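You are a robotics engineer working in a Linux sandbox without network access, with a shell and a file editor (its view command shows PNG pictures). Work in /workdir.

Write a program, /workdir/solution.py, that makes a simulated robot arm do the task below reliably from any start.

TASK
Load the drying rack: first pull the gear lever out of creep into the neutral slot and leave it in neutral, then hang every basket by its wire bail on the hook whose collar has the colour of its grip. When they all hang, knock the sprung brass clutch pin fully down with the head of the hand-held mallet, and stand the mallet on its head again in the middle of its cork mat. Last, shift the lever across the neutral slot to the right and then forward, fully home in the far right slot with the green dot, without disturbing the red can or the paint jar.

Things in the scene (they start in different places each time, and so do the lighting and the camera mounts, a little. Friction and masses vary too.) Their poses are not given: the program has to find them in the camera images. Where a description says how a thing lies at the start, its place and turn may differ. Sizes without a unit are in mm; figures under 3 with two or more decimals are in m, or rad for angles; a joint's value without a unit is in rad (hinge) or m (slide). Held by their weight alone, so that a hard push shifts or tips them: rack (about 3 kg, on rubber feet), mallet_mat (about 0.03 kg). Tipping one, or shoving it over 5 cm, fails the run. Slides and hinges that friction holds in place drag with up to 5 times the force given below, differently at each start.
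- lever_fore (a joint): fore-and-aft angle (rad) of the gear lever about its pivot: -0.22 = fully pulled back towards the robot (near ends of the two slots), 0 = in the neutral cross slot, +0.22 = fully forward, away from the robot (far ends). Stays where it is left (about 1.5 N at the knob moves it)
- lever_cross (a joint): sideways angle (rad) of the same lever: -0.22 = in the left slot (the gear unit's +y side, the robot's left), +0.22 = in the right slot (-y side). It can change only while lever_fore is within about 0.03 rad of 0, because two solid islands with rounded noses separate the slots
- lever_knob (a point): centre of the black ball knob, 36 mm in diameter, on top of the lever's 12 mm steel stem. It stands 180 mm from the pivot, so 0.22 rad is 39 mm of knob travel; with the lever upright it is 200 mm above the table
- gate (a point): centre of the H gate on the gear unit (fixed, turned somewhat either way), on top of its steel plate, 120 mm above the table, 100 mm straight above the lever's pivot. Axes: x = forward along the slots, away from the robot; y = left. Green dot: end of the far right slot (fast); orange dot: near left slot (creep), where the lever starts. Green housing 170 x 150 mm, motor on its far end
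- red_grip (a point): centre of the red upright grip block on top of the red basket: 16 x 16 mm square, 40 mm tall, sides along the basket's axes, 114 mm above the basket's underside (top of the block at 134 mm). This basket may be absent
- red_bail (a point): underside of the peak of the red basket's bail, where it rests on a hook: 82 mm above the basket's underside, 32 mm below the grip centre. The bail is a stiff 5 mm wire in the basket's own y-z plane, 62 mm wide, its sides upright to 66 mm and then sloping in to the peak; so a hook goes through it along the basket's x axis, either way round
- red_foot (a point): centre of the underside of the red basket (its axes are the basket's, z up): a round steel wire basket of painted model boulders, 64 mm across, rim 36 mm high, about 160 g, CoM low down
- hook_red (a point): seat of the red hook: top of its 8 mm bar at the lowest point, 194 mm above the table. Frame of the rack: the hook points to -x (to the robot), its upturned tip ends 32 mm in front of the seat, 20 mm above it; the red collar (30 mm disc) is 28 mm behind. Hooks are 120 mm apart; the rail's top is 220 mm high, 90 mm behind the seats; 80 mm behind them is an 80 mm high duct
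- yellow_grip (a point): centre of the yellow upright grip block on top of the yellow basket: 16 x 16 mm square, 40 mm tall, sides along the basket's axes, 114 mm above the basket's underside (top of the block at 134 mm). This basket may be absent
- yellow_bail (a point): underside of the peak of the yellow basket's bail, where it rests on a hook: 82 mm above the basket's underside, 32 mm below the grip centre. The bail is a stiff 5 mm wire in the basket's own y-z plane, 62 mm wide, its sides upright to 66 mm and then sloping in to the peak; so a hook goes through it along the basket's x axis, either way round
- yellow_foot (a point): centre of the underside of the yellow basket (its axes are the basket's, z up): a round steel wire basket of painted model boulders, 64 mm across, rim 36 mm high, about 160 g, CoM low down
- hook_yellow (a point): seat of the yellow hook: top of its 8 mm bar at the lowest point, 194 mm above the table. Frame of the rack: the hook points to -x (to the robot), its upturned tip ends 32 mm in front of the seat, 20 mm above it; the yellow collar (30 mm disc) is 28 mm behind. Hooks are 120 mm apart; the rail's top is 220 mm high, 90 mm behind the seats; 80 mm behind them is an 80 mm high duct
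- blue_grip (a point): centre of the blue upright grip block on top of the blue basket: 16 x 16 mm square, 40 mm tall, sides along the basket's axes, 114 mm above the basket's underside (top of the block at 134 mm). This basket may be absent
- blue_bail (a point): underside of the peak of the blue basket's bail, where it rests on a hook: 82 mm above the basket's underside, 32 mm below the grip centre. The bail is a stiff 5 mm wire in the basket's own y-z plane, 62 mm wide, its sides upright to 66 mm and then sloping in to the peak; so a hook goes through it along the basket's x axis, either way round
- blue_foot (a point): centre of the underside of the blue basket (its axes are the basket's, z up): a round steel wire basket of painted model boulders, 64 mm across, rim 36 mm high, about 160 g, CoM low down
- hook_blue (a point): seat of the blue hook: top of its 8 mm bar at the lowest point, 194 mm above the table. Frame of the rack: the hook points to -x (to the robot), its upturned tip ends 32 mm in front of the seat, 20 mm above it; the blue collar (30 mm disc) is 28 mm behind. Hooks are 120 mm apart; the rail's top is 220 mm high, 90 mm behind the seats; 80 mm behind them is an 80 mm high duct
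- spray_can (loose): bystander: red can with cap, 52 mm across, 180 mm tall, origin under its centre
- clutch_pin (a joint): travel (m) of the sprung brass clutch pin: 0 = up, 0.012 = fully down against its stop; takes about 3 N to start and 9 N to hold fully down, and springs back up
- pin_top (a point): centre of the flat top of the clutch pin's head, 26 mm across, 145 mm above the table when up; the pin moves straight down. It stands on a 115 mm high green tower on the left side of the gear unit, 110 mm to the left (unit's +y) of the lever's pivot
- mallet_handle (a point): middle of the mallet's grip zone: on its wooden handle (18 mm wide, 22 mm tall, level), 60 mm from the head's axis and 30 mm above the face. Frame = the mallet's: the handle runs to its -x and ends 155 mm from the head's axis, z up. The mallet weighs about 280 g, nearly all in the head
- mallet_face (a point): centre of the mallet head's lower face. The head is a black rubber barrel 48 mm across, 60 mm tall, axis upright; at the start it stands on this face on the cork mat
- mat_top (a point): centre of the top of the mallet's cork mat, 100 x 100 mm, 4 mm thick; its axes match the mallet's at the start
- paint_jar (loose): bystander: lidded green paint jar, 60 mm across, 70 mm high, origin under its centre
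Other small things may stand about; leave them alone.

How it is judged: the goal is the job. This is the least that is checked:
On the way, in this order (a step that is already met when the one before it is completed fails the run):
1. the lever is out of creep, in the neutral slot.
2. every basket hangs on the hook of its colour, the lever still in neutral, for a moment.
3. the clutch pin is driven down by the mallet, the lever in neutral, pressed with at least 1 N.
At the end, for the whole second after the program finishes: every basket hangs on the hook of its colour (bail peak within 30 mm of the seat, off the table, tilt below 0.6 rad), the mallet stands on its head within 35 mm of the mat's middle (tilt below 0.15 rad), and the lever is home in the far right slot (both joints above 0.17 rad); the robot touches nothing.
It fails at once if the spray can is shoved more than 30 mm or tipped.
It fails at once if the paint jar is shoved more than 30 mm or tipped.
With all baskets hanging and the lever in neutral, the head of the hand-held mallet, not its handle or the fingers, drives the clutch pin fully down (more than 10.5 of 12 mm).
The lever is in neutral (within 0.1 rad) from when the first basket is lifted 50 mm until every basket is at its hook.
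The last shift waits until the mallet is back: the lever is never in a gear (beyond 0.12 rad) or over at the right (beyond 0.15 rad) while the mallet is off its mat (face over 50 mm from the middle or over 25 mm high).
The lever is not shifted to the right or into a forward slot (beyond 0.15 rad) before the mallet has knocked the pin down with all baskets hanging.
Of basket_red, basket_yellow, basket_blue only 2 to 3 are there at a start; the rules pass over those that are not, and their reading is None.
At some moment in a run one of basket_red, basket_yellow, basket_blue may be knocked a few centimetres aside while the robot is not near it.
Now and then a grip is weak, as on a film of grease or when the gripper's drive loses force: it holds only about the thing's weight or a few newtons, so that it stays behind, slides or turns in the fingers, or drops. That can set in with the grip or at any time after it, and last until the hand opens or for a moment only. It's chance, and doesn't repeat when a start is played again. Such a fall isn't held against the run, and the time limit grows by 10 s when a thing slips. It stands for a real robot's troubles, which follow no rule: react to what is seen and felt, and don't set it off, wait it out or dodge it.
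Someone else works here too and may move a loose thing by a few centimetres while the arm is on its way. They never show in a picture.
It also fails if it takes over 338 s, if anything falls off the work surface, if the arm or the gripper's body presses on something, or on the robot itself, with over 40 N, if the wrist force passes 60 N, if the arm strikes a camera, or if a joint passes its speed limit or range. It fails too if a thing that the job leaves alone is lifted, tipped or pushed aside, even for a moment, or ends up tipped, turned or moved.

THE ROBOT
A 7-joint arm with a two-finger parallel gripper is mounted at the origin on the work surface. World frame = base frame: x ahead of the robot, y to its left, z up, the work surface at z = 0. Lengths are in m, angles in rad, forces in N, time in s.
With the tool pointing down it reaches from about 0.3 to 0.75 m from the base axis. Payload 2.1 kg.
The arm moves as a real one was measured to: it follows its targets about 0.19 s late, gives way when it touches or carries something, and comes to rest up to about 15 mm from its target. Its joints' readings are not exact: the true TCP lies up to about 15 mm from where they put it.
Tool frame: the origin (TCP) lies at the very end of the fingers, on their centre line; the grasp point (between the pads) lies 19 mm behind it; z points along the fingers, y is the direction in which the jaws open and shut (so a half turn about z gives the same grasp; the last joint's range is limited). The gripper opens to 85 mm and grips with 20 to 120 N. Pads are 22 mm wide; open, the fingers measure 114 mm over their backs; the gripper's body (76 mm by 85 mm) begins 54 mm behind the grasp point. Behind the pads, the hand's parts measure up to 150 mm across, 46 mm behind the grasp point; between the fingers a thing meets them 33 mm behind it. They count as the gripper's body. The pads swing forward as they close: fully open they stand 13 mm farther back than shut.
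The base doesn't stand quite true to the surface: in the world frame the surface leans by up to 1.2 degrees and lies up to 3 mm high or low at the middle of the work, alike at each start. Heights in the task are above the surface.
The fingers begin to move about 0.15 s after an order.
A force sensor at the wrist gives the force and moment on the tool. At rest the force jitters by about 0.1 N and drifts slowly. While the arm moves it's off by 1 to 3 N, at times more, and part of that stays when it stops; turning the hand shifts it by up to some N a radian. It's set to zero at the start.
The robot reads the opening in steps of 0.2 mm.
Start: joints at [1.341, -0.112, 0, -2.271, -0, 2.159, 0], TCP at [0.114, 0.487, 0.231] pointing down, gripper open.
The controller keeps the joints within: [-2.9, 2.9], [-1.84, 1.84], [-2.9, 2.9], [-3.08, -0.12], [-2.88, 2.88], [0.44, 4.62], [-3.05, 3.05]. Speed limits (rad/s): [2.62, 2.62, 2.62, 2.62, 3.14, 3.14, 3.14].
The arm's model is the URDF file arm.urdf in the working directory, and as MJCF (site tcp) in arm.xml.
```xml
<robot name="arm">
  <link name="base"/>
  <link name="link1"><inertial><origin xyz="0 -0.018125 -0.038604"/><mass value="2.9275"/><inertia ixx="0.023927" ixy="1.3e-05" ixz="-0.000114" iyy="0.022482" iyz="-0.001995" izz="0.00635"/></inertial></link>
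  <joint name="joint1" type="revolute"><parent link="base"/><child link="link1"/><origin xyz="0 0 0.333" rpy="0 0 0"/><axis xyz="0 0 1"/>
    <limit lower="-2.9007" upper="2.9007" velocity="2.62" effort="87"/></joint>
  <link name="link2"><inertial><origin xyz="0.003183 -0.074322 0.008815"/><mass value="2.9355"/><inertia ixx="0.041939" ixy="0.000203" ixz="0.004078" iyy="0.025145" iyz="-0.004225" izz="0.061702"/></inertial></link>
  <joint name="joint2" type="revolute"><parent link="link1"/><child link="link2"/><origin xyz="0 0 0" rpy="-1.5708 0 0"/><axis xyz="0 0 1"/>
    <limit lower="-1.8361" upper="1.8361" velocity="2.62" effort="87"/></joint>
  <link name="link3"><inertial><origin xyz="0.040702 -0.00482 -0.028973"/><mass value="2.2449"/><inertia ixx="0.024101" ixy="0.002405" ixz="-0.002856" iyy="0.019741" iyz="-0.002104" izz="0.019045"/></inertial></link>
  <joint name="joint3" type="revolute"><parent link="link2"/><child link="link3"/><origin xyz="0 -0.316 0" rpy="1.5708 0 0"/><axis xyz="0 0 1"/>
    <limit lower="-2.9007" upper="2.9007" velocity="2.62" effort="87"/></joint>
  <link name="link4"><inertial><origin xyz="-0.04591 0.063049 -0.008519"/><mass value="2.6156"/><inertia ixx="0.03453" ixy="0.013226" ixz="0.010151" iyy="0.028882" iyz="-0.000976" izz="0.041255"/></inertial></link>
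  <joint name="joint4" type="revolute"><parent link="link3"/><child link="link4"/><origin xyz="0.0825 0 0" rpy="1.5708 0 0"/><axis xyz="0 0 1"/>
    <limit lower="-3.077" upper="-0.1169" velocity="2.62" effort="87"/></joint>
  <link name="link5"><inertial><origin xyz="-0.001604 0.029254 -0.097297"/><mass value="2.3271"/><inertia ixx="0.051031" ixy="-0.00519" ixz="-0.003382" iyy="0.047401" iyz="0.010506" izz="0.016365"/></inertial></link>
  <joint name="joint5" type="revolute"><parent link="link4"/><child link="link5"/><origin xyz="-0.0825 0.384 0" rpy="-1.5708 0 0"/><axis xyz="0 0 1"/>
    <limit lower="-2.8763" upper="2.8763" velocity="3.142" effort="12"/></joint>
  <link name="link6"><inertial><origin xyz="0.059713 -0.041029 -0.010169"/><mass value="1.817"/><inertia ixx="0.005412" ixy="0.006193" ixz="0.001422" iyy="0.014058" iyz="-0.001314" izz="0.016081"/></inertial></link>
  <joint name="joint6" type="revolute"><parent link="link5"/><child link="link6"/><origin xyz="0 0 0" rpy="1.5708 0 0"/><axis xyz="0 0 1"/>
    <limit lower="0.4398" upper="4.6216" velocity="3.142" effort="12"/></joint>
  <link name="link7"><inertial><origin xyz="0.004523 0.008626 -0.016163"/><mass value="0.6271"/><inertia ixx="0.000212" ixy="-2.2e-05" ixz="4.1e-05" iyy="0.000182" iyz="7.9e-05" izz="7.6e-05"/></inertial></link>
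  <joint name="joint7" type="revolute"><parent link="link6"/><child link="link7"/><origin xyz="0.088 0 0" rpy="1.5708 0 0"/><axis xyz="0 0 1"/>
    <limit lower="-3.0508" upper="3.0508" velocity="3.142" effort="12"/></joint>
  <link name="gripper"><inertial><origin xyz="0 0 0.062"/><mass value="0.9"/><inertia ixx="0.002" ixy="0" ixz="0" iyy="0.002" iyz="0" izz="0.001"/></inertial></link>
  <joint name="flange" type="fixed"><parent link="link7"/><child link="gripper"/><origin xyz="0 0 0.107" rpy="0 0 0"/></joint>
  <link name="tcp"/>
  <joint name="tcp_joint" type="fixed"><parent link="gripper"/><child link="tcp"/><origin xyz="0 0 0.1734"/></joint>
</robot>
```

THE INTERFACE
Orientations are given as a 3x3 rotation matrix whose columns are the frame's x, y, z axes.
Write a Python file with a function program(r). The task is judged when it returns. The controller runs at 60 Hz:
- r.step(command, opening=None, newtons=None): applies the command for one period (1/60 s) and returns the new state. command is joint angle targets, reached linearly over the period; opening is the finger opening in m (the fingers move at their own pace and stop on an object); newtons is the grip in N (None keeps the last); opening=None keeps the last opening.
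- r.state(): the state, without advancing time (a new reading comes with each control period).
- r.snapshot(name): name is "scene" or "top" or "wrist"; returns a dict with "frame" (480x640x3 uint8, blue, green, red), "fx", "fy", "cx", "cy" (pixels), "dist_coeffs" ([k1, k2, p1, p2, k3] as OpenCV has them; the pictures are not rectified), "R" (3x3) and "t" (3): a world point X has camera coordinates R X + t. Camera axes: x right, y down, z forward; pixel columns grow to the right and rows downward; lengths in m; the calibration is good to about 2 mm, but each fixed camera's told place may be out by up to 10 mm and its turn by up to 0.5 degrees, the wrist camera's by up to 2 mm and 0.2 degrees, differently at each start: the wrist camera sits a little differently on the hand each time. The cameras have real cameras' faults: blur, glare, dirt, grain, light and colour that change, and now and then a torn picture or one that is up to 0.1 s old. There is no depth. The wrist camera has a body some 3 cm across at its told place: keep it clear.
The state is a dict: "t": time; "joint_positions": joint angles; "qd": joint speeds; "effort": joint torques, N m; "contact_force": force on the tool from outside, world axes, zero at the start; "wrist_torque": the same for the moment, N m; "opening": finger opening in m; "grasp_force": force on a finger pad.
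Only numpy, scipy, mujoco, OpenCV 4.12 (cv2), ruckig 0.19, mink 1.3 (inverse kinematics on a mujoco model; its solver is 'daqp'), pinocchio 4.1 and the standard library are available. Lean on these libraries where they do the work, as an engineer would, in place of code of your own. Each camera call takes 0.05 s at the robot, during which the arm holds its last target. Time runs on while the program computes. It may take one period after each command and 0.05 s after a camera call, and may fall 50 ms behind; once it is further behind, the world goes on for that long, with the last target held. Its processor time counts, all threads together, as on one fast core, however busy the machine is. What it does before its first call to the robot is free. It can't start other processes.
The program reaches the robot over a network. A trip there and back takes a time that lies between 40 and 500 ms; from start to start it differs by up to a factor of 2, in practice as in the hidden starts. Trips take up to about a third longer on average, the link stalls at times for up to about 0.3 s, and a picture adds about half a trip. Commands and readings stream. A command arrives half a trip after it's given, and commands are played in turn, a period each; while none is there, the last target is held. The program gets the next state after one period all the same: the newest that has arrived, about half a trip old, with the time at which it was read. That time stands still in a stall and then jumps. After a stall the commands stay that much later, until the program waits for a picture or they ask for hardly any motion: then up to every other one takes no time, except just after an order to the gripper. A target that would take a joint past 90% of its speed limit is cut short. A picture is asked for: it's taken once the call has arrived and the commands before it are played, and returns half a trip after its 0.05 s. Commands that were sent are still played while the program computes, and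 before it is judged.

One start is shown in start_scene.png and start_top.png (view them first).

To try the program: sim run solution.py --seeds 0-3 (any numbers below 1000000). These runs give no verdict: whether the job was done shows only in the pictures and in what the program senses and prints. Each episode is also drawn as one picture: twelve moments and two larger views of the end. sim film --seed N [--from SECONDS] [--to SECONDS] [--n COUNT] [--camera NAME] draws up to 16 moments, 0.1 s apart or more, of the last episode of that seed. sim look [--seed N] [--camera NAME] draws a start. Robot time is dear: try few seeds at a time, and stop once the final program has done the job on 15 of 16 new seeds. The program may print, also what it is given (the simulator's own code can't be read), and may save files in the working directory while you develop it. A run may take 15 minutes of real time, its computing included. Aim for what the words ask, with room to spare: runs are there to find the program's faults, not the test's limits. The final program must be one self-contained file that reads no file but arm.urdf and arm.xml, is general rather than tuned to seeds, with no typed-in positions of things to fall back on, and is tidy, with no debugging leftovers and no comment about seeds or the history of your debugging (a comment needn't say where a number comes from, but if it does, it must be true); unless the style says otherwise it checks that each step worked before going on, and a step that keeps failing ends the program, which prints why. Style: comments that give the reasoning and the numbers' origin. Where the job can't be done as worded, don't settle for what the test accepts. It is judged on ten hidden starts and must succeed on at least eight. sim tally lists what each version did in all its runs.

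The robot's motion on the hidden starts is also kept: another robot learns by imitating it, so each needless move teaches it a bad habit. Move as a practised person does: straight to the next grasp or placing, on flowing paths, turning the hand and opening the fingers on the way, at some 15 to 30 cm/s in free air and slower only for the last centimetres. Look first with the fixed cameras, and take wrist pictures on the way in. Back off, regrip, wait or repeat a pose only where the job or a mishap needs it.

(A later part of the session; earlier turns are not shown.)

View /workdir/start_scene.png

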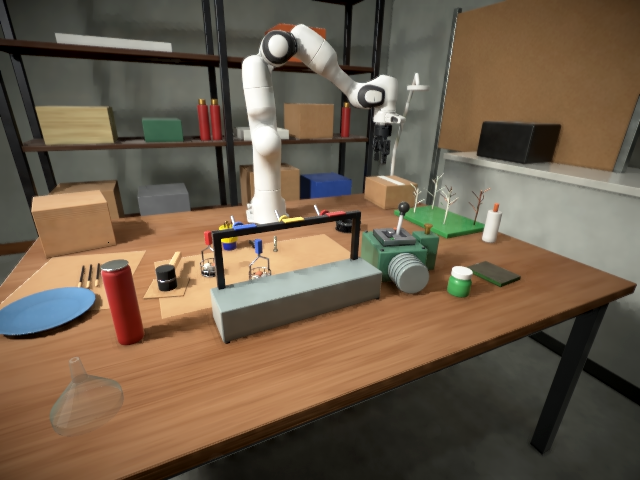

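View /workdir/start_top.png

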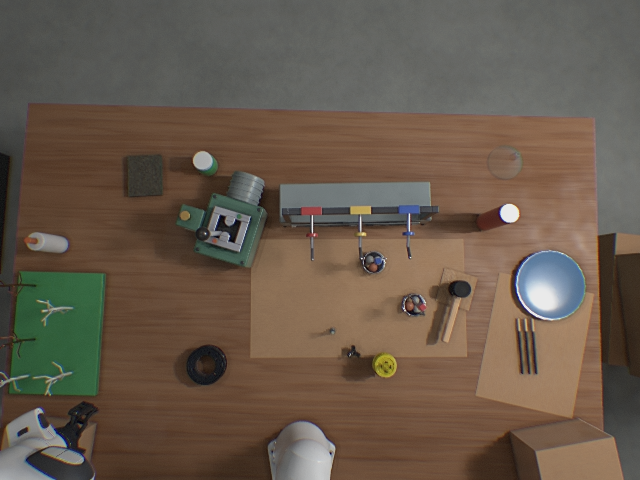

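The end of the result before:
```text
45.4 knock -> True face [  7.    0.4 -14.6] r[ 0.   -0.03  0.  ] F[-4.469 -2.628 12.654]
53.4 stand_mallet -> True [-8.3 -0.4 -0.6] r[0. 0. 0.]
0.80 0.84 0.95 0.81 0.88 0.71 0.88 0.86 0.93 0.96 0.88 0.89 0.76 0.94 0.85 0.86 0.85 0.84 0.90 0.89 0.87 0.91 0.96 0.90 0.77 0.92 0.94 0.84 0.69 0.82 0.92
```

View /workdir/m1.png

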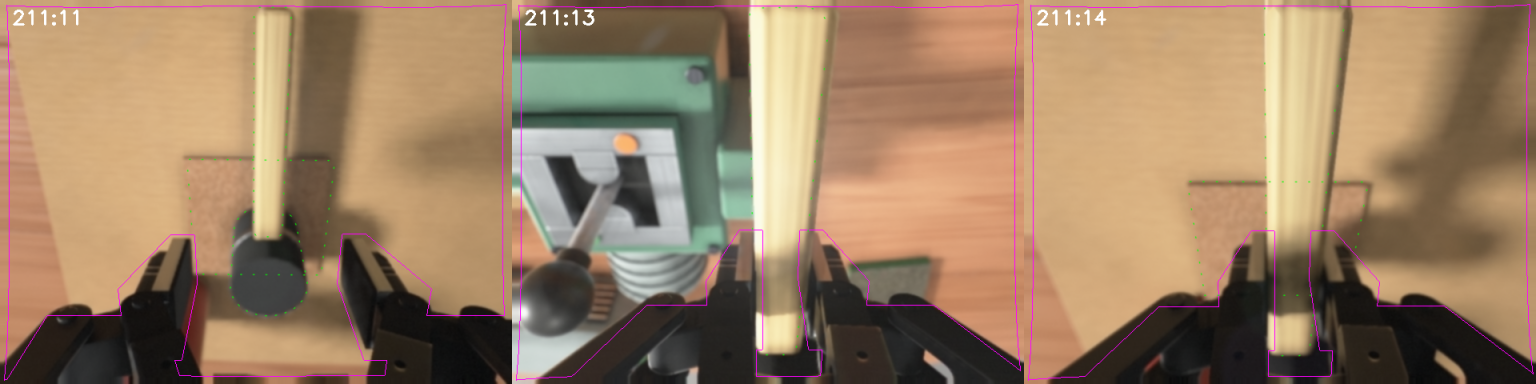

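```bash
cd /workdir && cat src/*.py > solution.py && wc -l src/*.py && cat src/g_job.py
```

```bash
cd /workdir && cat src/f_arm.py; sim tally | tail -30
```

```text
   89 src/a_head.py
   96 src/b_models.py
   95 src/c_belief.py
  344 src/d_vision.py
  149 src/e_paths.py
  212 src/f_arm.py
  771 src/g_job.py
 1756 total
# ------------------------------------------------------------------------------------ job

TRIES = 4
PAD = 19 * MM  # from the fingertips back to the grasp point
GEAR_ANGLE = 0.22
KNOB_WIDTH, GRIP_WIDTH, HANDLE_WIDTH, HEAD_WIDTH = 36 * MM, 16 * MM, 18 * MM, 46 * MM
KNOB_OPENING, GRIP_OPENING, HANDLE_OPENING = 0.075, 0.05, 0.06
BASKET_WEIGHT, MALLET_WEIGHT = 1.6, 2.7
# Between the pads a thing can slide and pitch, but hardly move sideways, roll or yaw.
HELD = np.array([6 * MM, 1.5 * MM, 6 * MM, 0.015, 0.2, 0.05])
SHOVED = np.array([0.02, 0.02, 0, 0, 0, 0.05])
HANGING = np.array([4 * MM, 2 * MM, 2 * MM, 0.1, 0.2, 0.25])
# The quarter turn that rights a fallen thing is shared between picking it up and setting it down.
RIGHTING_LEANS = np.outer((-1, 1), (0.8, 1.0, 1.2, 1.4, 1.55)).ravel()
SWINGS = [about(BAIL, pitched(a) @ turn) for a in np.linspace(-0.3, 0.3, 5) for turn in yaws(0.3, 3)]


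def grasp(frame, point, lean=0.0, width=0.0):
    """Tool pose with the pads at a point of a frame, jaws along its y and the camera on its -x side.

    `lean` swings the fingers from straight down towards the frame's x.
    """
    return frame @ pose(point, (0, -lean, 0)) @ pose(turn=(np.pi, 0, 0)) @ pose((PAD + pad_setback(width)) * UP)


def backed(tool, distance, ahead=0.0):
    """The tool drawn back along its fingers; `ahead` puts what it aims at higher in the wrist picture."""
    return tool @ pose((ahead, 0, -distance))


class Job:
    def __init__(self, robot):
        self.robot = robot
        self.belief = Belief()
        self.arm = Arm(robot, self.belief)
        self.cameras = {}
        self.boxes = {}  # of each thing that is an obstacle
        self.baskets, self.hung = {}, set()
        self.gear = self.lever = self.rack = self.mallet = self.mat = None
        self.last_held = self.taken_from = None  # joints when the load was last felt; pose it was taken in
        self.last_heading = np.zeros(3)  # the way the hand was going when it lost its load
        self.mallet_grip = 30  # light, so that a handle that swings in between the finger links is not crushed
        self.lever_drag = np.full(2, 4.0)  # fore and cross; first guess within the stated 1.5 to 7.5 N

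    # ------------------------------------------------------------------------ looking

    def look(self, name):
        if name == 'wrist':
            self.arm.hold(0.2)  # a picture may be 0.1 s old, so the hand must have stopped by then
        picture = self.robot.snapshot(name)
        told = np.eye(4)
        told[:3, :3], told[:3, 3] = picture['R'], picture['t']
        state = self.arm.state = self.robot.state()
        belief = self.belief
        belief.set_joints(state['joint_positions'])
        if name not in self.cameras:
            # The spreads are a little over half of the stated largest errors of the mounts.
            self.cameras[name] = (
                belief.add(belief.hand, inverse(told @ belief.hand.local), [1.2 * MM] * 3 + [0.002] * 3)
                if name == 'wrist' else belief.add(belief.base, inverse(told), [6 * MM] * 3 + [0.005] * 3))
        view = View(picture, self.cameras[name])
        if name == 'wrist':
            view.hide(belief.hand.T, finger_hulls(state['opening']))
        else:
            outer_arm = [*belief.data.xanchor[3:], belief.hand.local[:3, 3]]
            view.hide(belief.base.T, [rod(a, b, 0.1) for a, b in itertools.pairwise(outer_arm)])
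        return view

    def learn(self, view, body, fit):
        self.belief.update(body, view.camera, fit)
        self.belief.set_joints(self.arm.state['joint_positions'])

    def relearn(self, view, body, fit, spread=STANDING, parent=None):
        """Take a thing's pose from this fit alone."""
        self.belief.reset(body, view.camera.T @ fit.in_camera, spread, parent)
        self.learn(view, body, fit)

    def track(self, view, body, least=0.45):
        """Look for a thing where it is expected, and learn from it if it is there."""
        covariance = self.belief.expect(body, view.camera)[1]
        A = adjoint(pose(-body.parts[0].corners.mean(0)))
        reach = 3 * np.sqrt(np.diag(A @ covariance @ A.T)[:3].max())
        starts = [body.T] + view.best_places(body.parts, [body.T], reach, 1)
        fit = max((view.refine(body.parts, T, body.T, covariance) for T in starts), key=lambda f: f.score)
        if fit.score < least or not self.plausible(view, body, fit):
            return False
        self.learn(view, body, fit)
        return True

    def plausible(self, view, body, fit, limit=30):
        """Chi-square test of a fit against what was expected."""
        x = offset(body.T, fit.T)
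        return x @ np.linalg.solve(self.belief.expect(body, view.camera)[1], x) < limit

    def relocate(self, view, body):
        """Look for the rack or the mat, which someone may have shoved some centimetres; False if it is not seen."""
        def sound(fit):
            if body is self.mat:
                return fit.score > 0.52 and fit.support > 10
            return fit.score > 0.42 and fit.part_scores[:6].max() > 0.5  # only a collar or a tag fixes it sideways

        def best(starts, covariance):
            fits = [view.refine(body.parts, T, body.T, covariance) for T in starts]
            return max(filter(sound, fits), key=lambda fit: fit.score, default=None)

        covariance = self.belief.expect(body, view.camera)[1]
        stayed = best([body.T] + view.best_places(body.parts, [body.T], 4 * MM, 1), covariance)
        shoved = best(view.slide(body.parts, body.T, 0.045, 4), covariance + np.diag(SHOVED ** 2))
        if shoved and (not stayed or shoved.score > stayed.score + 0.03):
            if not self.plausible(view, body, shoved, limit=12):
                if body is self.rack and view.camera.parent is self.belief.hand:
                    return False  # the wrist camera sees too little of the rack to be believed in this
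                self.belief.loosen(body, SHOVED)
            self.learn(view, body, shoved)
        elif stayed:
            self.learn(view, body, stayed)
        return bool(stayed or shoved)

    def find_rack(self, view):
        """Confirm the rack's place in a wrist picture, or else find it anew from above."""
        if self.relocate(view, self.rack):
            return True
        seen = self.relocate(self.look('top'), self.rack)
        return self.relocate(view, self.rack) or seen

    def refind(self, view, body, turns, least=0.5):
        """Look for a standing thing that may have been moved some centimetres."""
        places = view.best_places(body.parts[:1], [body.T], 0.08, 2, each=2)
        fit = view.search(body.parts, distinct([body.T] + places, 6 * MM), turns, self.standing(view, body))
        if fit.score < least:
            return False
        unmoved = np.linalg.norm((fit.T - body.T)[:2, 3]) < 7 * MM and self.plausible(view, body, fit)
        (self.learn if unmoved else self.relearn)(view, body, fit)
        return True

    def standing(self, view, body):
        return self.belief.expect(body, view.camera)[1] + STANDING_COVARIANCE

    def see(self, find):
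        """Take wrist pictures until `find` succeeds in one; a single picture may be torn or old."""
        return any(find(self.look('wrist')) for _ in range(3))

    def enter(self, view, fit, parts, boxes):
        body = self.belief.add(None, fit.T, STANDING, parts)
        self.relearn(view, body, fit)
        self.boxes[body] = boxes
        return body

    def survey(self):
        baskets = {}
        for attempt in range(2 * TRIES):
            view = self.look('top')
            gear, rack, mallet = survey_gear(view), survey_rack(view), survey_mallet(view)
            if min(gear.score, rack.score) > 0.55 and mallet.score > 0.7:
                fixtures = Obstacles([(gear.T, GEAR_BOXES), (rack.T, RACK_BOXES), (mallet.T, MALLET_BOXES)])
                baskets |= survey_baskets(view, fixtures)
                if len(baskets) >= (2 if attempt else 3):  # one picture is not enough to rule out a third basket
                    break
        else:
            raise Failure('the top camera does not show the gear unit, the rack, the mallet and two baskets')
        can = survey_can(view)
        self.gear = self.enter(view, gear, GEAR_PARTS, GEAR_BOXES)
        self.rack = self.enter(view, rack, RACK_PARTS, RACK_BOXES)
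        self.mallet = self.enter(view, mallet, MALLET_PARTS, MALLET_BOXES)
        self.baskets = {c: self.enter(view, fit, BASKET_PARTS[c], BASKET_BOXES) for c, fit in baskets.items()}
        if can.score > 0.5:
            self.enter(view, can, CAN_PARTS, CAN_BOXES)
        # Cork hardly shows on the paper from above; until it is seen closely the mat is where the mallet stood.
        stand = self.enter(view, mallet, (), [])
        self.mat = self.belief.add(stand, np.eye(4), (7 * MM, 7 * MM, 0, 0, 0, 0.04), MAT_PARTS)
        self.lever = self.belief.add(self.gear, self.lever_pose(-GEAR_ANGLE, -GEAR_ANGLE), np.zeros(6), LEVER_PARTS)
        self.boxes[self.lever] = LEVER_BOXES

    # ------------------------------------------------------------------------- moving

    def obstacles(self, without=None):
        return Obstacles([(body.T, boxes) for body, boxes in self.boxes.items() if body is not without])

    def spheres(self, body):
        return MALLET_SPHERES if body is self.mallet else BASKET_SPHERES

    def travel(self, goal, opening, then=None):
        """Bring the empty hand to a pose, opening it on the way."""
        start = self.arm.target
        spheres = hand_spheres(max(opening, self.arm.opening))
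        self.arm.opening = opening
        path = route(start, -0.005 * start[:3, 2], -0.005 * goal[:3, 2], goal, spheres, self.obstacles())
        self.arm.follow(path, first=0.2, last=0.15, then=then)

    def back_off(self, distance=0.06):
        away = backed(self.arm.target, distance)
        self.arm.follow(curve(self.arm.target, away @ pitched(-unfolding(away, away[:3, 3]))), last=0.2)

    def take(self, body, approach, width, newtons):
        """Move in and close on a thing, which from then on moves with the hand."""
        arm = self.arm
        opening, free = arm.opening, arm.state['contact_force']
        arrived = arm.follow(approach, stop=lambda s: np.linalg.norm(s['contact_force'] - free) > 12)
        if not (arrived and arm.close(width, newtons)):
            self.report(body, 'was missed by the fingers')
            arm.release(opening)
            self.back_off()
            return False
        self.belief.set_joints(arm.state['joint_positions'])
        self.belief.reset(body, body.T, HELD, self.belief.hand)
        arm.push = (MALLET_WEIGHT if body is self.mallet else BASKET_WEIGHT) * UP
        self.last_held, self.taken_from = arm.state['joint_positions'], body.T
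        return True

    def let_go(self, body, opening):
        self.arm.release(opening)
        self.belief.reset(body, self.arm.tool @ body.local, STANDING)

    def lost(self, state):
        """True once the fingers have shut on nothing."""
        if state['opening'] < GRIP_WIDTH - 5 * MM:
            return True
        self.last_held = state['joint_positions']
        return False

    def holds(self, body):
        return body.parent is self.belief.hand and not self.lost(self.arm.state)

    @staticmethod
    def way_round(body):
        """Hook, pin and mat take a thing either way round, so it keeps the way it was picked up."""
        return upright((0, 0, 0), 0 if body.local[1, 1] < 0 else np.pi)

    @staticmethod
    def on_edge(body):
        """How to set a thing down: level, unless that lays the hand down on the table. Then it is left
        on its edge, by up to 0.45 rad, to drop upright; the mallet's head would tip over at about 0.65 rad."""
        tool = inverse(body.local)
        lean = np.arctan2(np.cross(UP, tool[:3, 1]) @ tool[:3, 2], -tool[2, 2])
        excess = np.clip(lean - np.clip(lean, -0.8, 0.8), -0.45, 0.45)
        return pose(0.028 * abs(excess) * UP, -excess * tool[:3, 1])

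    def carry(self, body, goal, lift=0.035, lower=0.015, last=0.12, then=None):
        """Bring a held thing to a pose; False if it leaves the fingers on the way."""
        moving = np.vstack([hand_spheres(GRIP_WIDTH), moved_spheres(body.local, self.spheres(body))])
        path = route(self.arm.target, lift * UP, lower * UP, goal @ inverse(body.local), moving, self.obstacles(body))
        return self.arm.follow(path, last=last, stop=self.lost, then=then)

    # ------------------------------------------------------------------------ mishaps

    def report(self, body, what):
        names = {basket: f'{c} basket' for c, basket in self.baskets.items()} | {self.mallet: 'mallet', self.lever: 'lever'}
        print(f"{self.arm.state['t']:.1f} s: the {names[body]} {what}")

    def set_aside(self, body):
        """Stand a held thing upright in the nearest clear place, well within the arm's reach."""
        now, obstacles, tool = self.arm.target, self.obstacles(body), inverse(body.local)
        headroom = (0, 0, 0.2, 0.06)  # for the next grasp
        spheres = np.vstack([self.spheres(body), moved_spheres(tool, hand_spheres(GRIP_OPENING)), headroom])
        yaw = yaw_of(self.rack.T) - yaw_of(-tool)
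        places = [upright((x, y, 2 * MM), yaw + turn) @ self.on_edge(body) for turn in (-1.2, 0, 1.2)
                  for x in np.arange(0.42, 0.62, 0.035) for y in np.arange(-0.4, 0.4, 0.035)]

        def merit(T):
            hand = T @ tool
            turning = np.linalg.norm(offset(now, hand)[3:])
            return (min(obstacles.clearance([T], spheres), 0.04) - 0.08 * np.linalg.norm((T - body.T)[:2, 3])
                    - 0.005 * turning - 0.01 * abs(np.sin(yaw_of(T))) - 0.02 * (body is self.mallet and T[0, 0] < 0)
                    - overreach(hand, backed(hand, 0.06)))

        if self.carry(body, max(places, key=merit), lower=0.03, last=0.04):
            self.let_go(body, self.arm.state['opening'] + 0.03)
            self.back_off()

    def give_up_hold(self, body):
        """After a slip: take the thing to stand below where it left the fingers."""
        self.arm.opening, self.arm.push = GRIP_OPENING, np.zeros(3)
        stopped_at = self.arm.target[:3, 3]
        self.belief.set_joints(self.last_held)
        onwards = stopped_at - self.belief.hand.T[:3, 3]
        self.last_heading = onwards / (np.linalg.norm(onwards) + 0.01)
        stayed = body.T[2, 3] - self.taken_from[2, 3] < 0.05 and np.linalg.norm((body.T - self.taken_from)[:2, 3]) < 0.05
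        self.belief.reset(body, self.taken_from if stayed else upright(body.T[:3, 3] * (1, 1, 0), yaw_of(body.T)), STANDING)
        self.report(body, 'stayed behind' if stayed else 'dropped')
        if not stayed:
            self.search_for(body)

    def find_fallen(self, view, body):
< truncated lines 292-488 >
...er."""
        left = [c for c in self.baskets if c not in self.hung]
        for colour in left:
            if tilt_of(self.baskets[colour].T) > 0.5:
                return colour, True
        room, first = self.best_order(left)
        if room < 2 * MM and len(left) > 1:
            freed, aside = max((min(self.plan_basket_grasp(c)[0], self.best_order([o for o in left if o != c])[0]), c)
                               for c in left)
            if freed > room + 3 * MM:
                return aside, True
        return first, False

    def find_basket(self, view, colour):
        basket = self.baskets[colour]
        if offset(self.rack.T, basket.T)[0] > -0.1:  # the hand will pass close to the hooks
            self.find_rack(view)
        return self.refind(view, basket, yaws(3.0, 23))

    def pick_basket(self, colour):
        arm, basket = self.arm, self.baskets[colour]
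        room, watch, hold = self.plan_basket_grasp(colour)
        for _ in range(TRIES):
            self.travel(watch, GRIP_OPENING, then=hold)
            if not self.see(lambda view: self.find_basket(view, colour)):
                self.search_for(basket)
                return False
            room, watch, hold = self.plan_basket_grasp(colour)
            shift, turn = np.linalg.norm(offset(arm.target, watch).reshape(2, 3), axis=1)
            if shift < 0.07 and turn < 1.0:  # near enough to correct on the way in
                break
        if room < -4 * MM:
            raise Failure(f'there is no room for the hand at the {colour} basket')
        around = Obstacles([(b.T, BASKET_BOXES[:2] if b is basket else boxes) for b, boxes in self.boxes.items()])
        sideways = abs(offset(hold, arm.target)[1])
        approach = route(arm.target, 0.05 * (hold - arm.target)[:3, 3], -min(0.02 + sideways, 0.05) * hold[:3, 2],
                         hold, hand_spheres(GRIP_OPENING), around)
        return self.take(basket, approach, GRIP_WIDTH, 80)

    def find_held(self, view, body, point, slide):
        """Measure how a thing held at `point` sits in the fingers; it may have swung, or slid along `slide`."""
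        covariance = covariance_about(point, HELD)
        centred = shifted(body.T, -apply(body.local, point)[1] * self.belief.hand.T[:3, 1])  # by the jaws
        fit = view.search(body.parts, [centred], [np.eye(4)], covariance, centred)
        fit = max(fit, view.refine(body.parts, centred, centred, covariance), key=lambda f: f.score)
        if fit.score < (0.75 if body is self.mallet else 0.55):
            slips = [about(point, pitched(a)) @ pose(slide * k) for a in np.arange(-1.1, 1.11, 0.1) for k in range(4)]
            slipped = view.search(body.parts, [centred], slips, covariance)
            if slipped.score > fit.score + 0.05:
                fit = slipped
        if fit.score < 0.42:
            return False
        # Of a well-held mallet only the handle shows, which tells less than the grasp did: ignore small changes.
        shift, turn = np.linalg.norm(offset(centred @ pose(point), fit.T @ pose(point)).reshape(2, 3), axis=1)
        steady = shift < 0.009 and turn < 0.2
        if not steady:
            self.report(body, f'has moved in the fingers by {shift / MM:.0f} mm and {turn:.2f} rad')
        body.local = inverse(self.belief.hand.T) @ (centred if steady and body is self.mallet else fit.T)
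        return True

    def find_hook(self, view, colour):
        basket = self.baskets[colour]
        if not self.find_held(view, basket, GRIP, -0.009 * UP):
            return False
        view.hide(basket.T, [np.vstack([part.corners for part in basket.parts])])
        return self.find_rack(view)

    def find_hanging(self, view, colour):
        self.find_rack(view)
        basket, seated = self.baskets[colour], self.on_hook(colour, 0, 0, 0)
        if seated[:3, 1] @ basket.T[:3, 1] < 0:
            seated = seated @ upright((0, 0, 0), np.pi)
        fit = view.search(basket.parts, [seated], SWINGS, covariance_about(BAIL, HANGING), seated)
        if fit.score < 0.45 or np.linalg.norm(apply(fit.T, BAIL) - apply(seated, BAIL)) > 0.02:
            return False
        self.belief.reset(basket, seated, np.zeros(6), self.rack)
        return True

    def hang_basket(self, colour):
        arm, basket = self.arm, self.baskets[colour]
        way_round = self.way_round(basket)
        grip = way_round @ inverse(basket.local)
        before, *_, seated = self.threading(colour, grip)
        under_hook = tilt_of(grip) < np.pi - 0.45  # only there does the hand lean so far
        if not self.carry(basket, before @ way_round, lift=0.015 if under_hook else 0.035, lower=0, then=seated @ grip):
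            return False
        for _ in range(2):
            if not self.see(lambda view: self.lost(arm.state) or self.find_hook(view, colour)) or self.lost(arm.state):
                return False
            grip = way_round @ inverse(basket.local)
            path = curve(arm.target, *[T @ grip for T in self.threading(colour, grip)])
            free = arm.state['contact_force']
            arrived = arm.follow(path, speed=0.13, last=0.04,
                                 stop=lambda s: self.lost(s) or np.linalg.norm(s['contact_force'] - free) > 8)
            if arrived or self.lost(arm.state):  # a basket that slips here may well land on the hook
                break
            self.report(basket, 'caught on something at the hook')
            reached = np.linalg.norm((path - arm.target)[:, :3, 3], axis=1).argmin()
            arm.follow(curve(arm.target, *path[reached::-3], path[0]), speed=0.1)
        else:
            return False
        self.let_go(basket, GRIP_OPENING)
        away = shifted(arm.target, self.rack.T[:3, :3] @ (-0.04, 0, 0.04))
        arm.follow(curve(arm.target, away @ pitched(-unfolding(away, away[:3, 3]))), last=0.15)
        return self.check_hanging(colour)

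    def check_hanging(self, colour):
        """Look at the hook; if the basket is not on it, find where it fell."""
        basket = self.baskets[colour]
        if self.see(lambda view: self.find_hanging(view, colour)):
            return True
        self.report(basket, 'is not on its hook')
        self.belief.reset(basket, upright(basket.T[:3, 3] * (1, 1, 0), yaw_of(basket.T)), STANDING)
        self.search_for(basket)
        return False

    def bare_hooks(self):
        """Colours of hung baskets whose hook the top camera shows clear of the arm, and empty."""
        view, bare = self.look('top'), set()
        self.relocate(view, self.rack)
        for colour in self.hung:
            basket = self.baskets[colour]
            if view.outline(basket.parts[:1], basket.T):
                fit = view.search(basket.parts, [basket.T], SWINGS, covariance_about(BAIL, 2 * HANGING), basket.T)
                if fit.score < 0.45 or fit.part_scores[1] < 0.45:
                    bare.add(colour)
        return bare

    def all_hang(self):
        """Check that no basket has been knocked off its hook."""
        fallen = self.bare_hooks()
        for colour in fallen and fallen & self.bare_hooks():
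            self.hung.remove(colour)
        return len(self.hung) == len(self.baskets)

    def load_rack(self):
        tries = dict.fromkeys(COLOURS, 0)
        for colour, basket in self.baskets.items():
            if colour not in self.hung and basket.parent is self.rack:
                self.travel(backed(grasp(self.on_hook(colour, 0, 0, 0), GRIP, 0.3), 0.06), GRIP_OPENING)
                if self.check_hanging(colour):
                    self.hung.add(colour)
        while len(self.hung) < len(self.baskets):
            colour, aside = self.next_basket()
            basket = self.baskets[colour]
            tries[colour] += 1
            if tries[colour] > TRIES + 2:
                raise Failure(f'the {colour} basket does not get onto its hook')
            if tilt_of(basket.T) > 0.5:
                self.stand_up(basket, [grasp(turn, GRIP, lean) for turn in yaws(np.pi, 5)[1:]
                                       for lean in RIGHTING_LEANS], GRIP_WIDTH)
            elif self.pick_basket(colour) and not aside and self.hang_basket(colour):
                self.hung.add(colour)
            elif self.holds(basket):
                self.set_aside(basket)
            if basket.parent is self.belief.hand:
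                self.give_up_hold(basket)

    # ------------------------------------------------------------------------- mallet

    def plan_mallet_grasp(self):
        obstacles, spheres = self.obstacles(self.mallet), hand_spheres(HANDLE_OPENING)
        options = []
        # After a fall the head may point at the robot; the hand then takes the handle the other way round.
        half_turn = upright(HANDLE, np.pi if self.mallet.T[0, 0] < -0.4 else 0)
        # In a weak grip the head swings down and the handle's end whips up. With the hand leaning over
        # it, the handle meets the gripper before it has gathered speed.
        for lean in np.arange(0.35, 0.76, 0.1):
            hold = grasp(self.mallet.T @ half_turn, (0, 0, 0), lean)
            watch = backed(hold, 0.1, 0.01) @ pitched(-0.2)
            room = obstacles.clearance([hold, backed(hold, 0.05), watch], spheres)
            options.append((min(room, 0.02) - 0.02 * lean, watch, hold))
        return max(options, key=lambda option: option[0])[1:]

    def find_mat(self, view):
        view.hide(self.mallet.T, [part.corners for part in MALLET_PARTS])
        self.relocate(view, self.mat)

    def find_mallet(self, view):
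        if not self.refind(view, self.mallet, yaws(0.6, 25), least=0.6):
            return False
        self.find_mat(view)
        return True

    def pick_mallet(self):
        self.travel(self.plan_mallet_grasp()[0], HANDLE_OPENING)
        if not self.see(self.find_mallet):
            self.search_for(self.mallet)
            return False
        hold = self.plan_mallet_grasp()[1]
        approach = curve(self.arm.target, backed(hold, 0.07), backed(hold, 0.04), hold)
        return self.take(self.mallet, approach, HANDLE_WIDTH, self.mallet_grip)

    def check_mallet(self, over_mat=False):
        """Is it still held, and how? Its heavy head swings down in a weak grip."""
        def find(view):
            if not self.find_held(view, self.mallet, HANDLE, np.array([0.015, 0, 0])):
                return False
            if over_mat:
                self.find_mat(view)
            return True

        return self.see(lambda view: self.lost(self.arm.state) or find(view)) and self.holds(self.mallet)

    def knock(self):
        arm, mallet = self.arm, self.mallet

        def over_pin(height):
            return self.gear.T @ pose(PIN_TOP + height * UP) @ self.way_round(mallet)

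        if not (self.carry(mallet, over_pin(0.05)) and self.all_hang() and self.check_mallet()):
            return False
        if tilt_of(mallet.local) < np.pi - 0.9:  # it has swung in between the finger links
            return False
        arm.newtons = max(arm.newtons, 50)  # the pin's push would turn the handle in a light grip
        free = arm.state['contact_force'][2]

        def bottomed(state):
            return state['contact_force'][2] - free > 13  # the spring gives 9 N at most; the rest is the stop

        # The target lies 24 mm below the end of the pin's 12 mm travel; the soft arm turns that into some 15 to 25 N.
        arm.follow(curve(arm.target, *[over_pin(h) @ inverse(mallet.local) for h in (0.035, 0.015, -0.036)]),
                   speed=0.12, last=0.09, stop=self.lost)
        down = arm.wait(bottomed, patience=1.0)
        if not down and self.holds(mallet):
            arm.push = (MALLET_WEIGHT - 6) * UP
            down = arm.wait(bottomed, patience=1.2)
            arm.push = MALLET_WEIGHT * UP
        miss = offset(over_pin(-0.012), arm.tool @ mallet.local)[:3]
        if down and np.linalg.norm(miss) < 0.016:  # the force comes from the pin and from nothing else
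            return True
        self.report(mallet, 'did not drive the pin down')
        self.mallet_grip = 100  # the handle may have turned under the load
        arm.follow(curve(arm.target, shifted(arm.target, 0.1 * UP)))
        self.check_mallet()
        return False

    def stand_mallet(self):
        arm, mallet = self.arm, self.mallet
        pressing = self.obstacles(mallet).clearance([arm.target @ mallet.local], MALLET_SPHERES) < 0
        home = self.mat.T @ self.way_round(mallet)
        above = shifted(home @ self.on_edge(mallet), 0.045 * UP)
        if not (self.carry(mallet, above, lift=0.08 if pressing else 0.02) and self.check_mallet(over_mat=True)):
            return False
        home = self.mat.T @ self.way_round(mallet)
        down = home @ self.on_edge(mallet) @ inverse(mallet.local)
        if not arm.follow(curve(arm.target, *[shifted(down, h * UP) for h in (0.03, 0.015, 0)]), last=0.04, stop=self.lost):
            return False
        self.let_go(mallet, HANDLE_OPENING)
        self.belief.reset(mallet, home, STANDING)
        arm.follow(curve(arm.target, backed(arm.target, 0.05), self.plan_mallet_grasp()[0]), last=0.15)
        return self.see(self.find_mallet) and np.linalg.norm((mallet.T - self.mat.T)[:2, 3]) < 0.02

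    def use_mallet(self):
        """A knock that fails is followed by a fresh grip, for which the mallet goes back to its mat."""
        mallet, knocked = self.mallet, False
        for _ in range(TRIES + 2):
            if tilt_of(mallet.T) > 0.5:
                # The jaws take the head's upper end from front and back, clear of the handle.
                self.stand_up(mallet, [backed(grasp(turn, 0.057 * UP, lean, HEAD_WIDTH), 0.009)
                                       for turn in yaws(np.pi / 2, 2) for lean in RIGHTING_LEANS], HEAD_WIDTH)
            elif self.pick_mallet():
                knocked = knocked or self.knock()
                if self.holds(mallet) and self.stand_mallet() and knocked:
                    return
                if self.holds(mallet):
                    self.set_aside(mallet)
            if mallet.parent is self.belief.hand:
                self.give_up_hold(mallet)
            self.load_rack()
        raise Failure('the mallet does not get back onto its mat' if knocked else 'the clutch pin does not go down')

    def run(self):
        self.survey()
        # In the middle of the neutral slot the lever can't slip into a gear and leaves room at the pin.
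        self.shift(0, 0)
        self.load_rack()
        self.use_mallet()
        if not self.all_hang():
            self.load_rack()
        self.shift(GEAR_ANGLE, GEAR_ANGLE)
        if not self.all_hang():
            raise Failure('a basket came off its hook during the last shift')


def program(r):
    cv2.setNumThreads(1)
    try:
        Job(r).run()
        print('Done: the baskets hang, the pin was knocked down, the mallet is on its mat and the lever is home.')
    except Failure as failure:
        print('Stopped:', failure)
```

```text
# ------------------------------------------------------------------------------------ arm

def postures(T):
    """The elbow-up joint angles that give a tool pose, for a sweep of the last joint. Lengths are from arm.urdf."""
    upper, fore, crank, quarter = 0.316, 0.384, 0.0825, np.pi / 2

    def link(twist, angles):
        return Rotation.from_euler('XZ', np.c_[np.full(len(angles), twist), angles]).as_matrix()

    q7 = np.tile(np.arange(-2.9, 2.9, 0.02), 2)
    R6 = T[:3, :3] @ link(quarter, q7).mT
    spoke = (SHOULDER - apply(T, -0.2804 * UP)) @ R6 + (0.088, 0, 0)  # wrist to shoulder, in link 6's frame
    a, b = np.hypot(upper, crank), np.hypot(fore, crank)
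    with np.errstate(invalid='ignore'):
        q4 = (np.arccos((a * a + b * b - (spoke ** 2).sum(1)) / (2 * a * b))
              - np.pi - np.arctan(crank / upper) - np.arctan(crank / fore))
        across, along = crank - crank * np.cos(q4) - upper * np.sin(q4), crank * np.sin(q4) - upper * np.cos(q4) - fore
        q5 = np.arcsin(spoke[:, 2] / across)
    q5 = np.where(np.arange(len(q5)) < len(q5) // 2, q5, np.copysign(np.pi, q5) - q5)
    q6 = (np.arctan2(along, across * np.cos(q5)) - np.arctan2(spoke[:, 1], spoke[:, 0])) % (2 * np.pi)
    real = np.isfinite(q6)
    outer = np.c_[q4, q5, q6, q7][real]
    R3 = R6[real] @ (link(quarter, q4[real]) @ link(-quarter, q5[real]) @ link(quarter, q6[real])).mT
    return np.vstack([np.c_[np.arctan2(side * R3[:, 1, 2], side * R3[:, 0, 2]), side * np.arccos(R3[:, 2, 2].clip(-1, 1)),
                            np.arctan2(side * R3[:, 2, 1], -side * R3[:, 2, 0]), outer] for side in (1, -1)])


class Arm:
    """Follows paths of the tool, leading each joint by the torque it needs over its stiffness."""

    # The servo acts like springs on the joints plus springs on the flange. Stiffness and friction
    # are rounded from a fit to logged torques; the damping is assumed, at values usual for such a servo.
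    JOINT_STIFFNESS = np.diag([40.0, 30, 50, 25, 35, 25, 10])
    FLANGE_STIFFNESS = np.diag([400.0, 400, 400, 15, 15, 15])
    JOINT_DAMPING = np.diag([4.0, 6, 5, 5, 3, 2, 1])
    FLANGE_DAMPING = np.diag([37.0, 37, 37, 2, 2, 2])
    FRICTION = np.array([0.55, 0.95, 0.85, 0.8, 0.8, 0.75, 0.32])
    TORQUE_BIAS = np.array([0, -0.2, 0, -0.2, 0.1, -0.07, 0])

    def __init__(self, robot, belief):
        self.robot, self.belief, self.model = robot, belief, belief.model
        self.data = mujoco.MjData(self.model)
        self.range = (self.model.jnt_range + (0.13, -0.13)).T
        self.range[1, 1] = 0.85  # beyond this the elbow sinks towards the table
        self.range[:, 4] = -2.1, 2.1  # and beyond these the wrist turns over
        self.state = robot.state()
        self.q = self.state['joint_positions'].copy()  # the readings that are wanted now
        self.sliding = np.zeros(7)  # the way each joint last moved, -1 to 1
        self.push = np.zeros(3)  # force the tool is to exert, which includes bearing a load
        self.applied_push = np.zeros(3)
        self.opening, self.newtons = 0.085, 40

    @property
    def target(self):
        """The pose the tool is being led to."""
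        self.belief.set_joints(self.q)
        return self.belief.hand.T

    @property
    def tool(self):
        """The pose the tool was last known to have."""
        self.belief.set_joints(self.state['joint_positions'])
        return self.belief.hand.T

    def step(self, velocity=np.zeros(7), acceleration=np.zeros(7)):
        m, d = self.model, self.data
        d.qpos[:] = self.q
        mujoco.mj_forward(m, d)
        J, tip, inertia = np.zeros((6, 7)), np.zeros((3, 7)), np.zeros(7)
        mujoco.mj_jacBody(m, d, J[:3], J[3:], m.body('gripper').id)
        mujoco.mj_jacSite(m, d, tip, None, 0)
        mujoco.mj_mulM(m, d, inertia, acceleration)
        self.sliding += (np.sign(velocity) - self.sliding) * np.minimum(np.abs(velocity) * DT / 0.0015, 0.25)
        self.applied_push += np.clip(self.push - self.applied_push, -30 * DT, 30 * DT)
        torque = (inertia + (self.JOINT_DAMPING + J.T @ self.FLANGE_DAMPING @ J) @ velocity
                  + self.FRICTION * self.sliding + self.TORQUE_BIAS + tip.T @ self.applied_push)
        lead = np.linalg.solve(self.JOINT_STIFFNESS + J.T @ self.FLANGE_STIFFNESS @ J, torque)
        self.state = self.robot.step(self.q + lead, self.opening, self.newtons)

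    def hold(self, seconds):
        for _ in range(round(seconds / DT)):
            self.step()

    def wait(self, done, lasting=0.05, patience=2.5):
        """Hold until `done` has been true for a while by the robot's clock, which stops in a stall."""
        start = since = self.state['t']
        while self.state['t'] - start < patience:
            self.step()
            if not done(self.state):
                since = self.state['t']
            elif self.state['t'] - since >= lasting:
                return True
        return False

    def settle(self, unless):
        """Wait until the late readings show the arm at rest, or `unless` is true."""
        start = self.state['t']
        self.wait(lambda s: unless() or (s['t'] > start + 0.5 and np.abs(s['qd']).max() < 0.015), lasting=0.03)

    def joint_error(self, q):
        self.data.qpos[:] = q
        mujoco.mj_forward(self.model, self.data)
        return self.belief.joint_error(self.data.qfrc_bias)

    def solve(self, path):
        """Joint readings along a path, or None if the arm can't follow it.

        A leaning hand brings the wrist near its singularity, where solving pose by pose spins the
        forearm. So the postures are chosen for the whole path at once, by dynamic programming.
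        """
        path = inverse(self.belief.base.T) @ path
        length = max(np.linalg.norm(np.diff(path[:, :3, 3], axis=0), axis=1).sum(), 0.02)
        twist_cost = np.array([0, 0, 60, 0, 100, 0, 0]) * min(length, 0.3) ** 2  # a long move also untwists the arm
        knots = np.linspace(0, len(path) - 1, 7).round().astype(int)
        chains, costs = (self.q + self.joint_error(self.q))[None, None], np.zeros(1)
        for k in knots[1:]:
            options = postures(path[k])
            # Bent back farther than the hand's lean calls for, the wrist is on its way to turning over.
            options = options[options[:, 5] < 3.3 + np.pi - tilt_of(path[k])]
            beyond = np.abs(options - np.clip(options, *self.range)).sum(1)
            options, beyond = options[beyond < 0.1], beyond[beyond < 0.1]
            if not len(options):
                return None
            total = costs[:, None] + len(knots) * cdist(chains[:, -1], options, 'sqeuclidean')
            costs = total.min(0) + 20 * beyond + 3 * (k / knots[-1]) ** 2 / len(knots) * options ** 2 @ twist_cost
            chains = np.concatenate([chains[total.argmin(0)], options[:, None]], axis=1)
        guesses = [np.array([np.interp(np.arange(len(path)), knots, q) for q in chains[costs.argmin()].T]).T]
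        # The sweep of postures is coarse near a singularity, so the straight way to the best end is tried too.
        end = options[(((options - chains[0, 0]) ** 2).sum(1) + options ** 2 @ twist_cost + 20 * beyond).argmin()]
        guesses.append(np.linspace(chains[0, 0], end, len(path)))
        for slack in (80 * length if length > 0.12 else 0, 300 * length):
            effort, joints = min((self.relax(guess, path, slack, twist_cost) for guess in guesses), key=lambda r: r[0])
            if np.isfinite(effort):
                return joints - [self.joint_error(q) for q in joints]
        return None

    def relax(self, joints, path, slack, twist_cost):
        """Pull a rough joint path onto the tool's path and smooth it; returns (effort, joints).

        `slack` lets the hand's turn stray a little midway.
        """
        m, d, count = self.model, self.data, len(path)
        s = np.linspace(0, 1, count)
        turn_weight = 0.3 / (1 + slack * np.minimum(s, 1 - s))
        step, bend = np.diff(np.eye(count), axis=0), np.diff(np.eye(count), 2, axis=0)
        effort = 2e-6 * (np.kron(count * (step.T @ step + 10 * bend.T @ bend), np.eye(7))
                         + np.diag(np.outer(3 * s ** 2 / count, twist_cost).ravel()))
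        J, turns, miss = np.zeros((count, 6, 7)), np.zeros((count, 3, 3)), np.zeros((count, 6))
        # Light damping lets the spare freedom move; the heavier last rounds then close the error.
        for damping in (*np.geomspace(1e-3, 3e-6, 14), 3e-5, 1e-4, 3e-4, 3e-4):
            for k, q in enumerate(joints):
                d.qpos[:] = q
                mujoco.mj_kinematics(m, d)
                mujoco.mj_comPos(m, d)
                mujoco.mj_jacSite(m, d, J[k, :3], J[k, 3:], 0)
                miss[k, :3], turns[k] = path[k, :3, 3] - d.site_xpos[0], d.site_xmat[0].reshape(3, 3)
            miss[:, 3:] = Rotation.from_matrix(path[:, :3, :3] @ turns.transpose(0, 2, 1)).as_rotvec() * turn_weight[:, None]
            J[:, 3:] *= turn_weight[:, None, None]
            beyond = (joints - np.clip(joints, *self.range)).ravel()
            normal = block_diag(*(J.transpose(0, 2, 1) @ J)) + effort + np.diag(damping + 0.02 * (beyond != 0))
            pull = np.einsum('kij,ki->kj', J, miss).ravel() - effort @ joints.ravel() - 0.02 * beyond
            change = np.linalg.solve(normal[7:, 7:], pull[7:]).reshape(-1, 7)
            joints[1:] = np.clip(joints[1:] + change / max(1, np.abs(change).max() / 0.3), *(self.range + [[-0.04], [0.04]]))
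        return joints.ravel() @ effort @ joints.ravel() if np.linalg.norm(miss, axis=1).max() < 6 * MM else np.inf, joints

    def follow(self, path, speed=0.27, first=0.1, last=0.07, stop=None, then=None):
        """Move along a path, slower over its first and last centimetres.

        Brakes on the path and returns False if `stop` becomes true of the state. The arm
        arrives in a posture that suits the pose `then`, where it is to go next.
        """
        joints = None if then is None else self.solve(np.vstack([path, curve(path[-1], then)[2::2]]))
        if joints is None:
            joints = self.solve(path)
        if joints is None:
            raise Failure('the path leaves the reach of the arm')
        joints = joints[:len(path)]
        lengths = np.linalg.norm(np.diff(path[:, :3, 3], axis=0), axis=1)
        along = np.cumsum(lengths) - lengths / 2
        limit = np.minimum(speed, np.minimum(first + 4 * along, last + 3 * (lengths.sum() - along)))
        times = np.r_[0, np.cumsum(np.maximum(lengths / limit, np.abs(np.diff(joints, axis=0)).max(1) / 1.2) + 1e-6)]
        # Smoothing over time eases the start and the stop and bounds the acceleration.
        ticks = np.arange(-11 * DT, times[-1] + 12 * DT, DT)
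        plan = gaussian_filter1d(np.array([np.interp(ticks, times, q) for q in joints.T]), 4.0, mode='nearest', truncate=2.5)
        velocity = np.gradient(plan, DT, axis=1)
        table = np.vstack([plan, velocity, np.gradient(velocity, DT, axis=1)]).T
        tick, rate = 0.0, 1.0
        while tick < len(table) - 1 and rate > 0:
            if rate < 1 or (stop is not None and stop(self.state)):
                rate = max(rate - DT / 0.2, 0)
            k, share = int(tick), tick % 1
            self.q, velocity, acceleration = ((1 - share) * table[k] + share * table[k + 1]).reshape(3, 7)
            self.step(velocity * rate, acceleration * rate ** 2)
            tick += rate
        return rate == 1

    def close(self, width, newtons):
        """Shut the fingers; True if they stopped on something of about this width."""
        self.opening, self.newtons = 0.0, newtons
        self.wait(lambda s: s['opening'] < 4 * MM or (s['grasp_force'] > 0.3 * newtons and s['opening'] < width + 4 * MM),
                  patience=2.0)
        return abs(self.state['opening'] - width) < 5 * MM

    def release(self, opening):
        """Open the fingers and wait until they have begun to part."""
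        held = self.state['opening']
        self.opening = opening
        self.hold(0.15)
        self.push = np.zeros(3)
        self.wait(lambda s: s['opening'] > min(held + 3 * MM, opening - 2 * MM), lasting=0)


versions 1-10: 18 runs
version 11, dev/traced.py: 1 runs, on seeds 12; peak wrist force 15 N, highest fall 88 mm, largest shift of a thing to be left alone 0 mm
version 12, dev/traced.py: 1 runs, on seeds 12; peak wrist force 6 N, highest fall 0 mm, largest shift of a thing to be left alone 0 mm
version 13, dev/traced.py: 1 runs, on seeds 2; peak wrist force 17 N, highest fall 73 mm, largest shift of a thing to be left alone 80 mm
version 14, dev/traced.py: 1 runs, on seeds 12; peak wrist force 4 N, highest fall 0 mm, largest shift of a thing to be left alone 0 mm
version 15, dev/traced.py: 1 runs, on seeds 12; peak wrist force 16 N, highest fall 0 mm, largest shift of a thing to be left alone 0 mm
version 16, dev/traced.py: 1 runs, on seeds 12; peak wrist force 4 N, highest fall 0 mm, largest shift of a thing to be left alone 0 mm
version 17, dev/traced.py: 1 runs, on seeds 12; peak wrist force 4 N, highest fall 0 mm, largest shift of a thing to be left alone 0 mm
version 18, dev/traced.py: 1 runs, on seeds 12; peak wrist force 14 N, highest fall 6 mm, largest shift of a thing to be left alone 7 mm
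version 19, dev/traced.py: 4 runs, on seeds 0,21,40,77; peak wrist force 21 N, highest fall 1 mm, largest shift of a thing to be left alone 0 mm
version 20, dev/traced.py: 2 runs, on seeds 100-101; peak wrist force 21 N, highest fall 0 mm, largest shift of a thing to be left alone 0 mm
version 21, solution.py: 16 runs, on seeds 200-215; peak wrist force 27 N, highest fall 93 mm, largest shift of a thing to be left alone 0 mm
version 22, dev/traced.py: 2 runs, on seeds 211,215; peak wrist force 17 N, highest fall 2 mm, largest shift of a thing to be left alone 0 mm
The program as it stands hasn't run.
```

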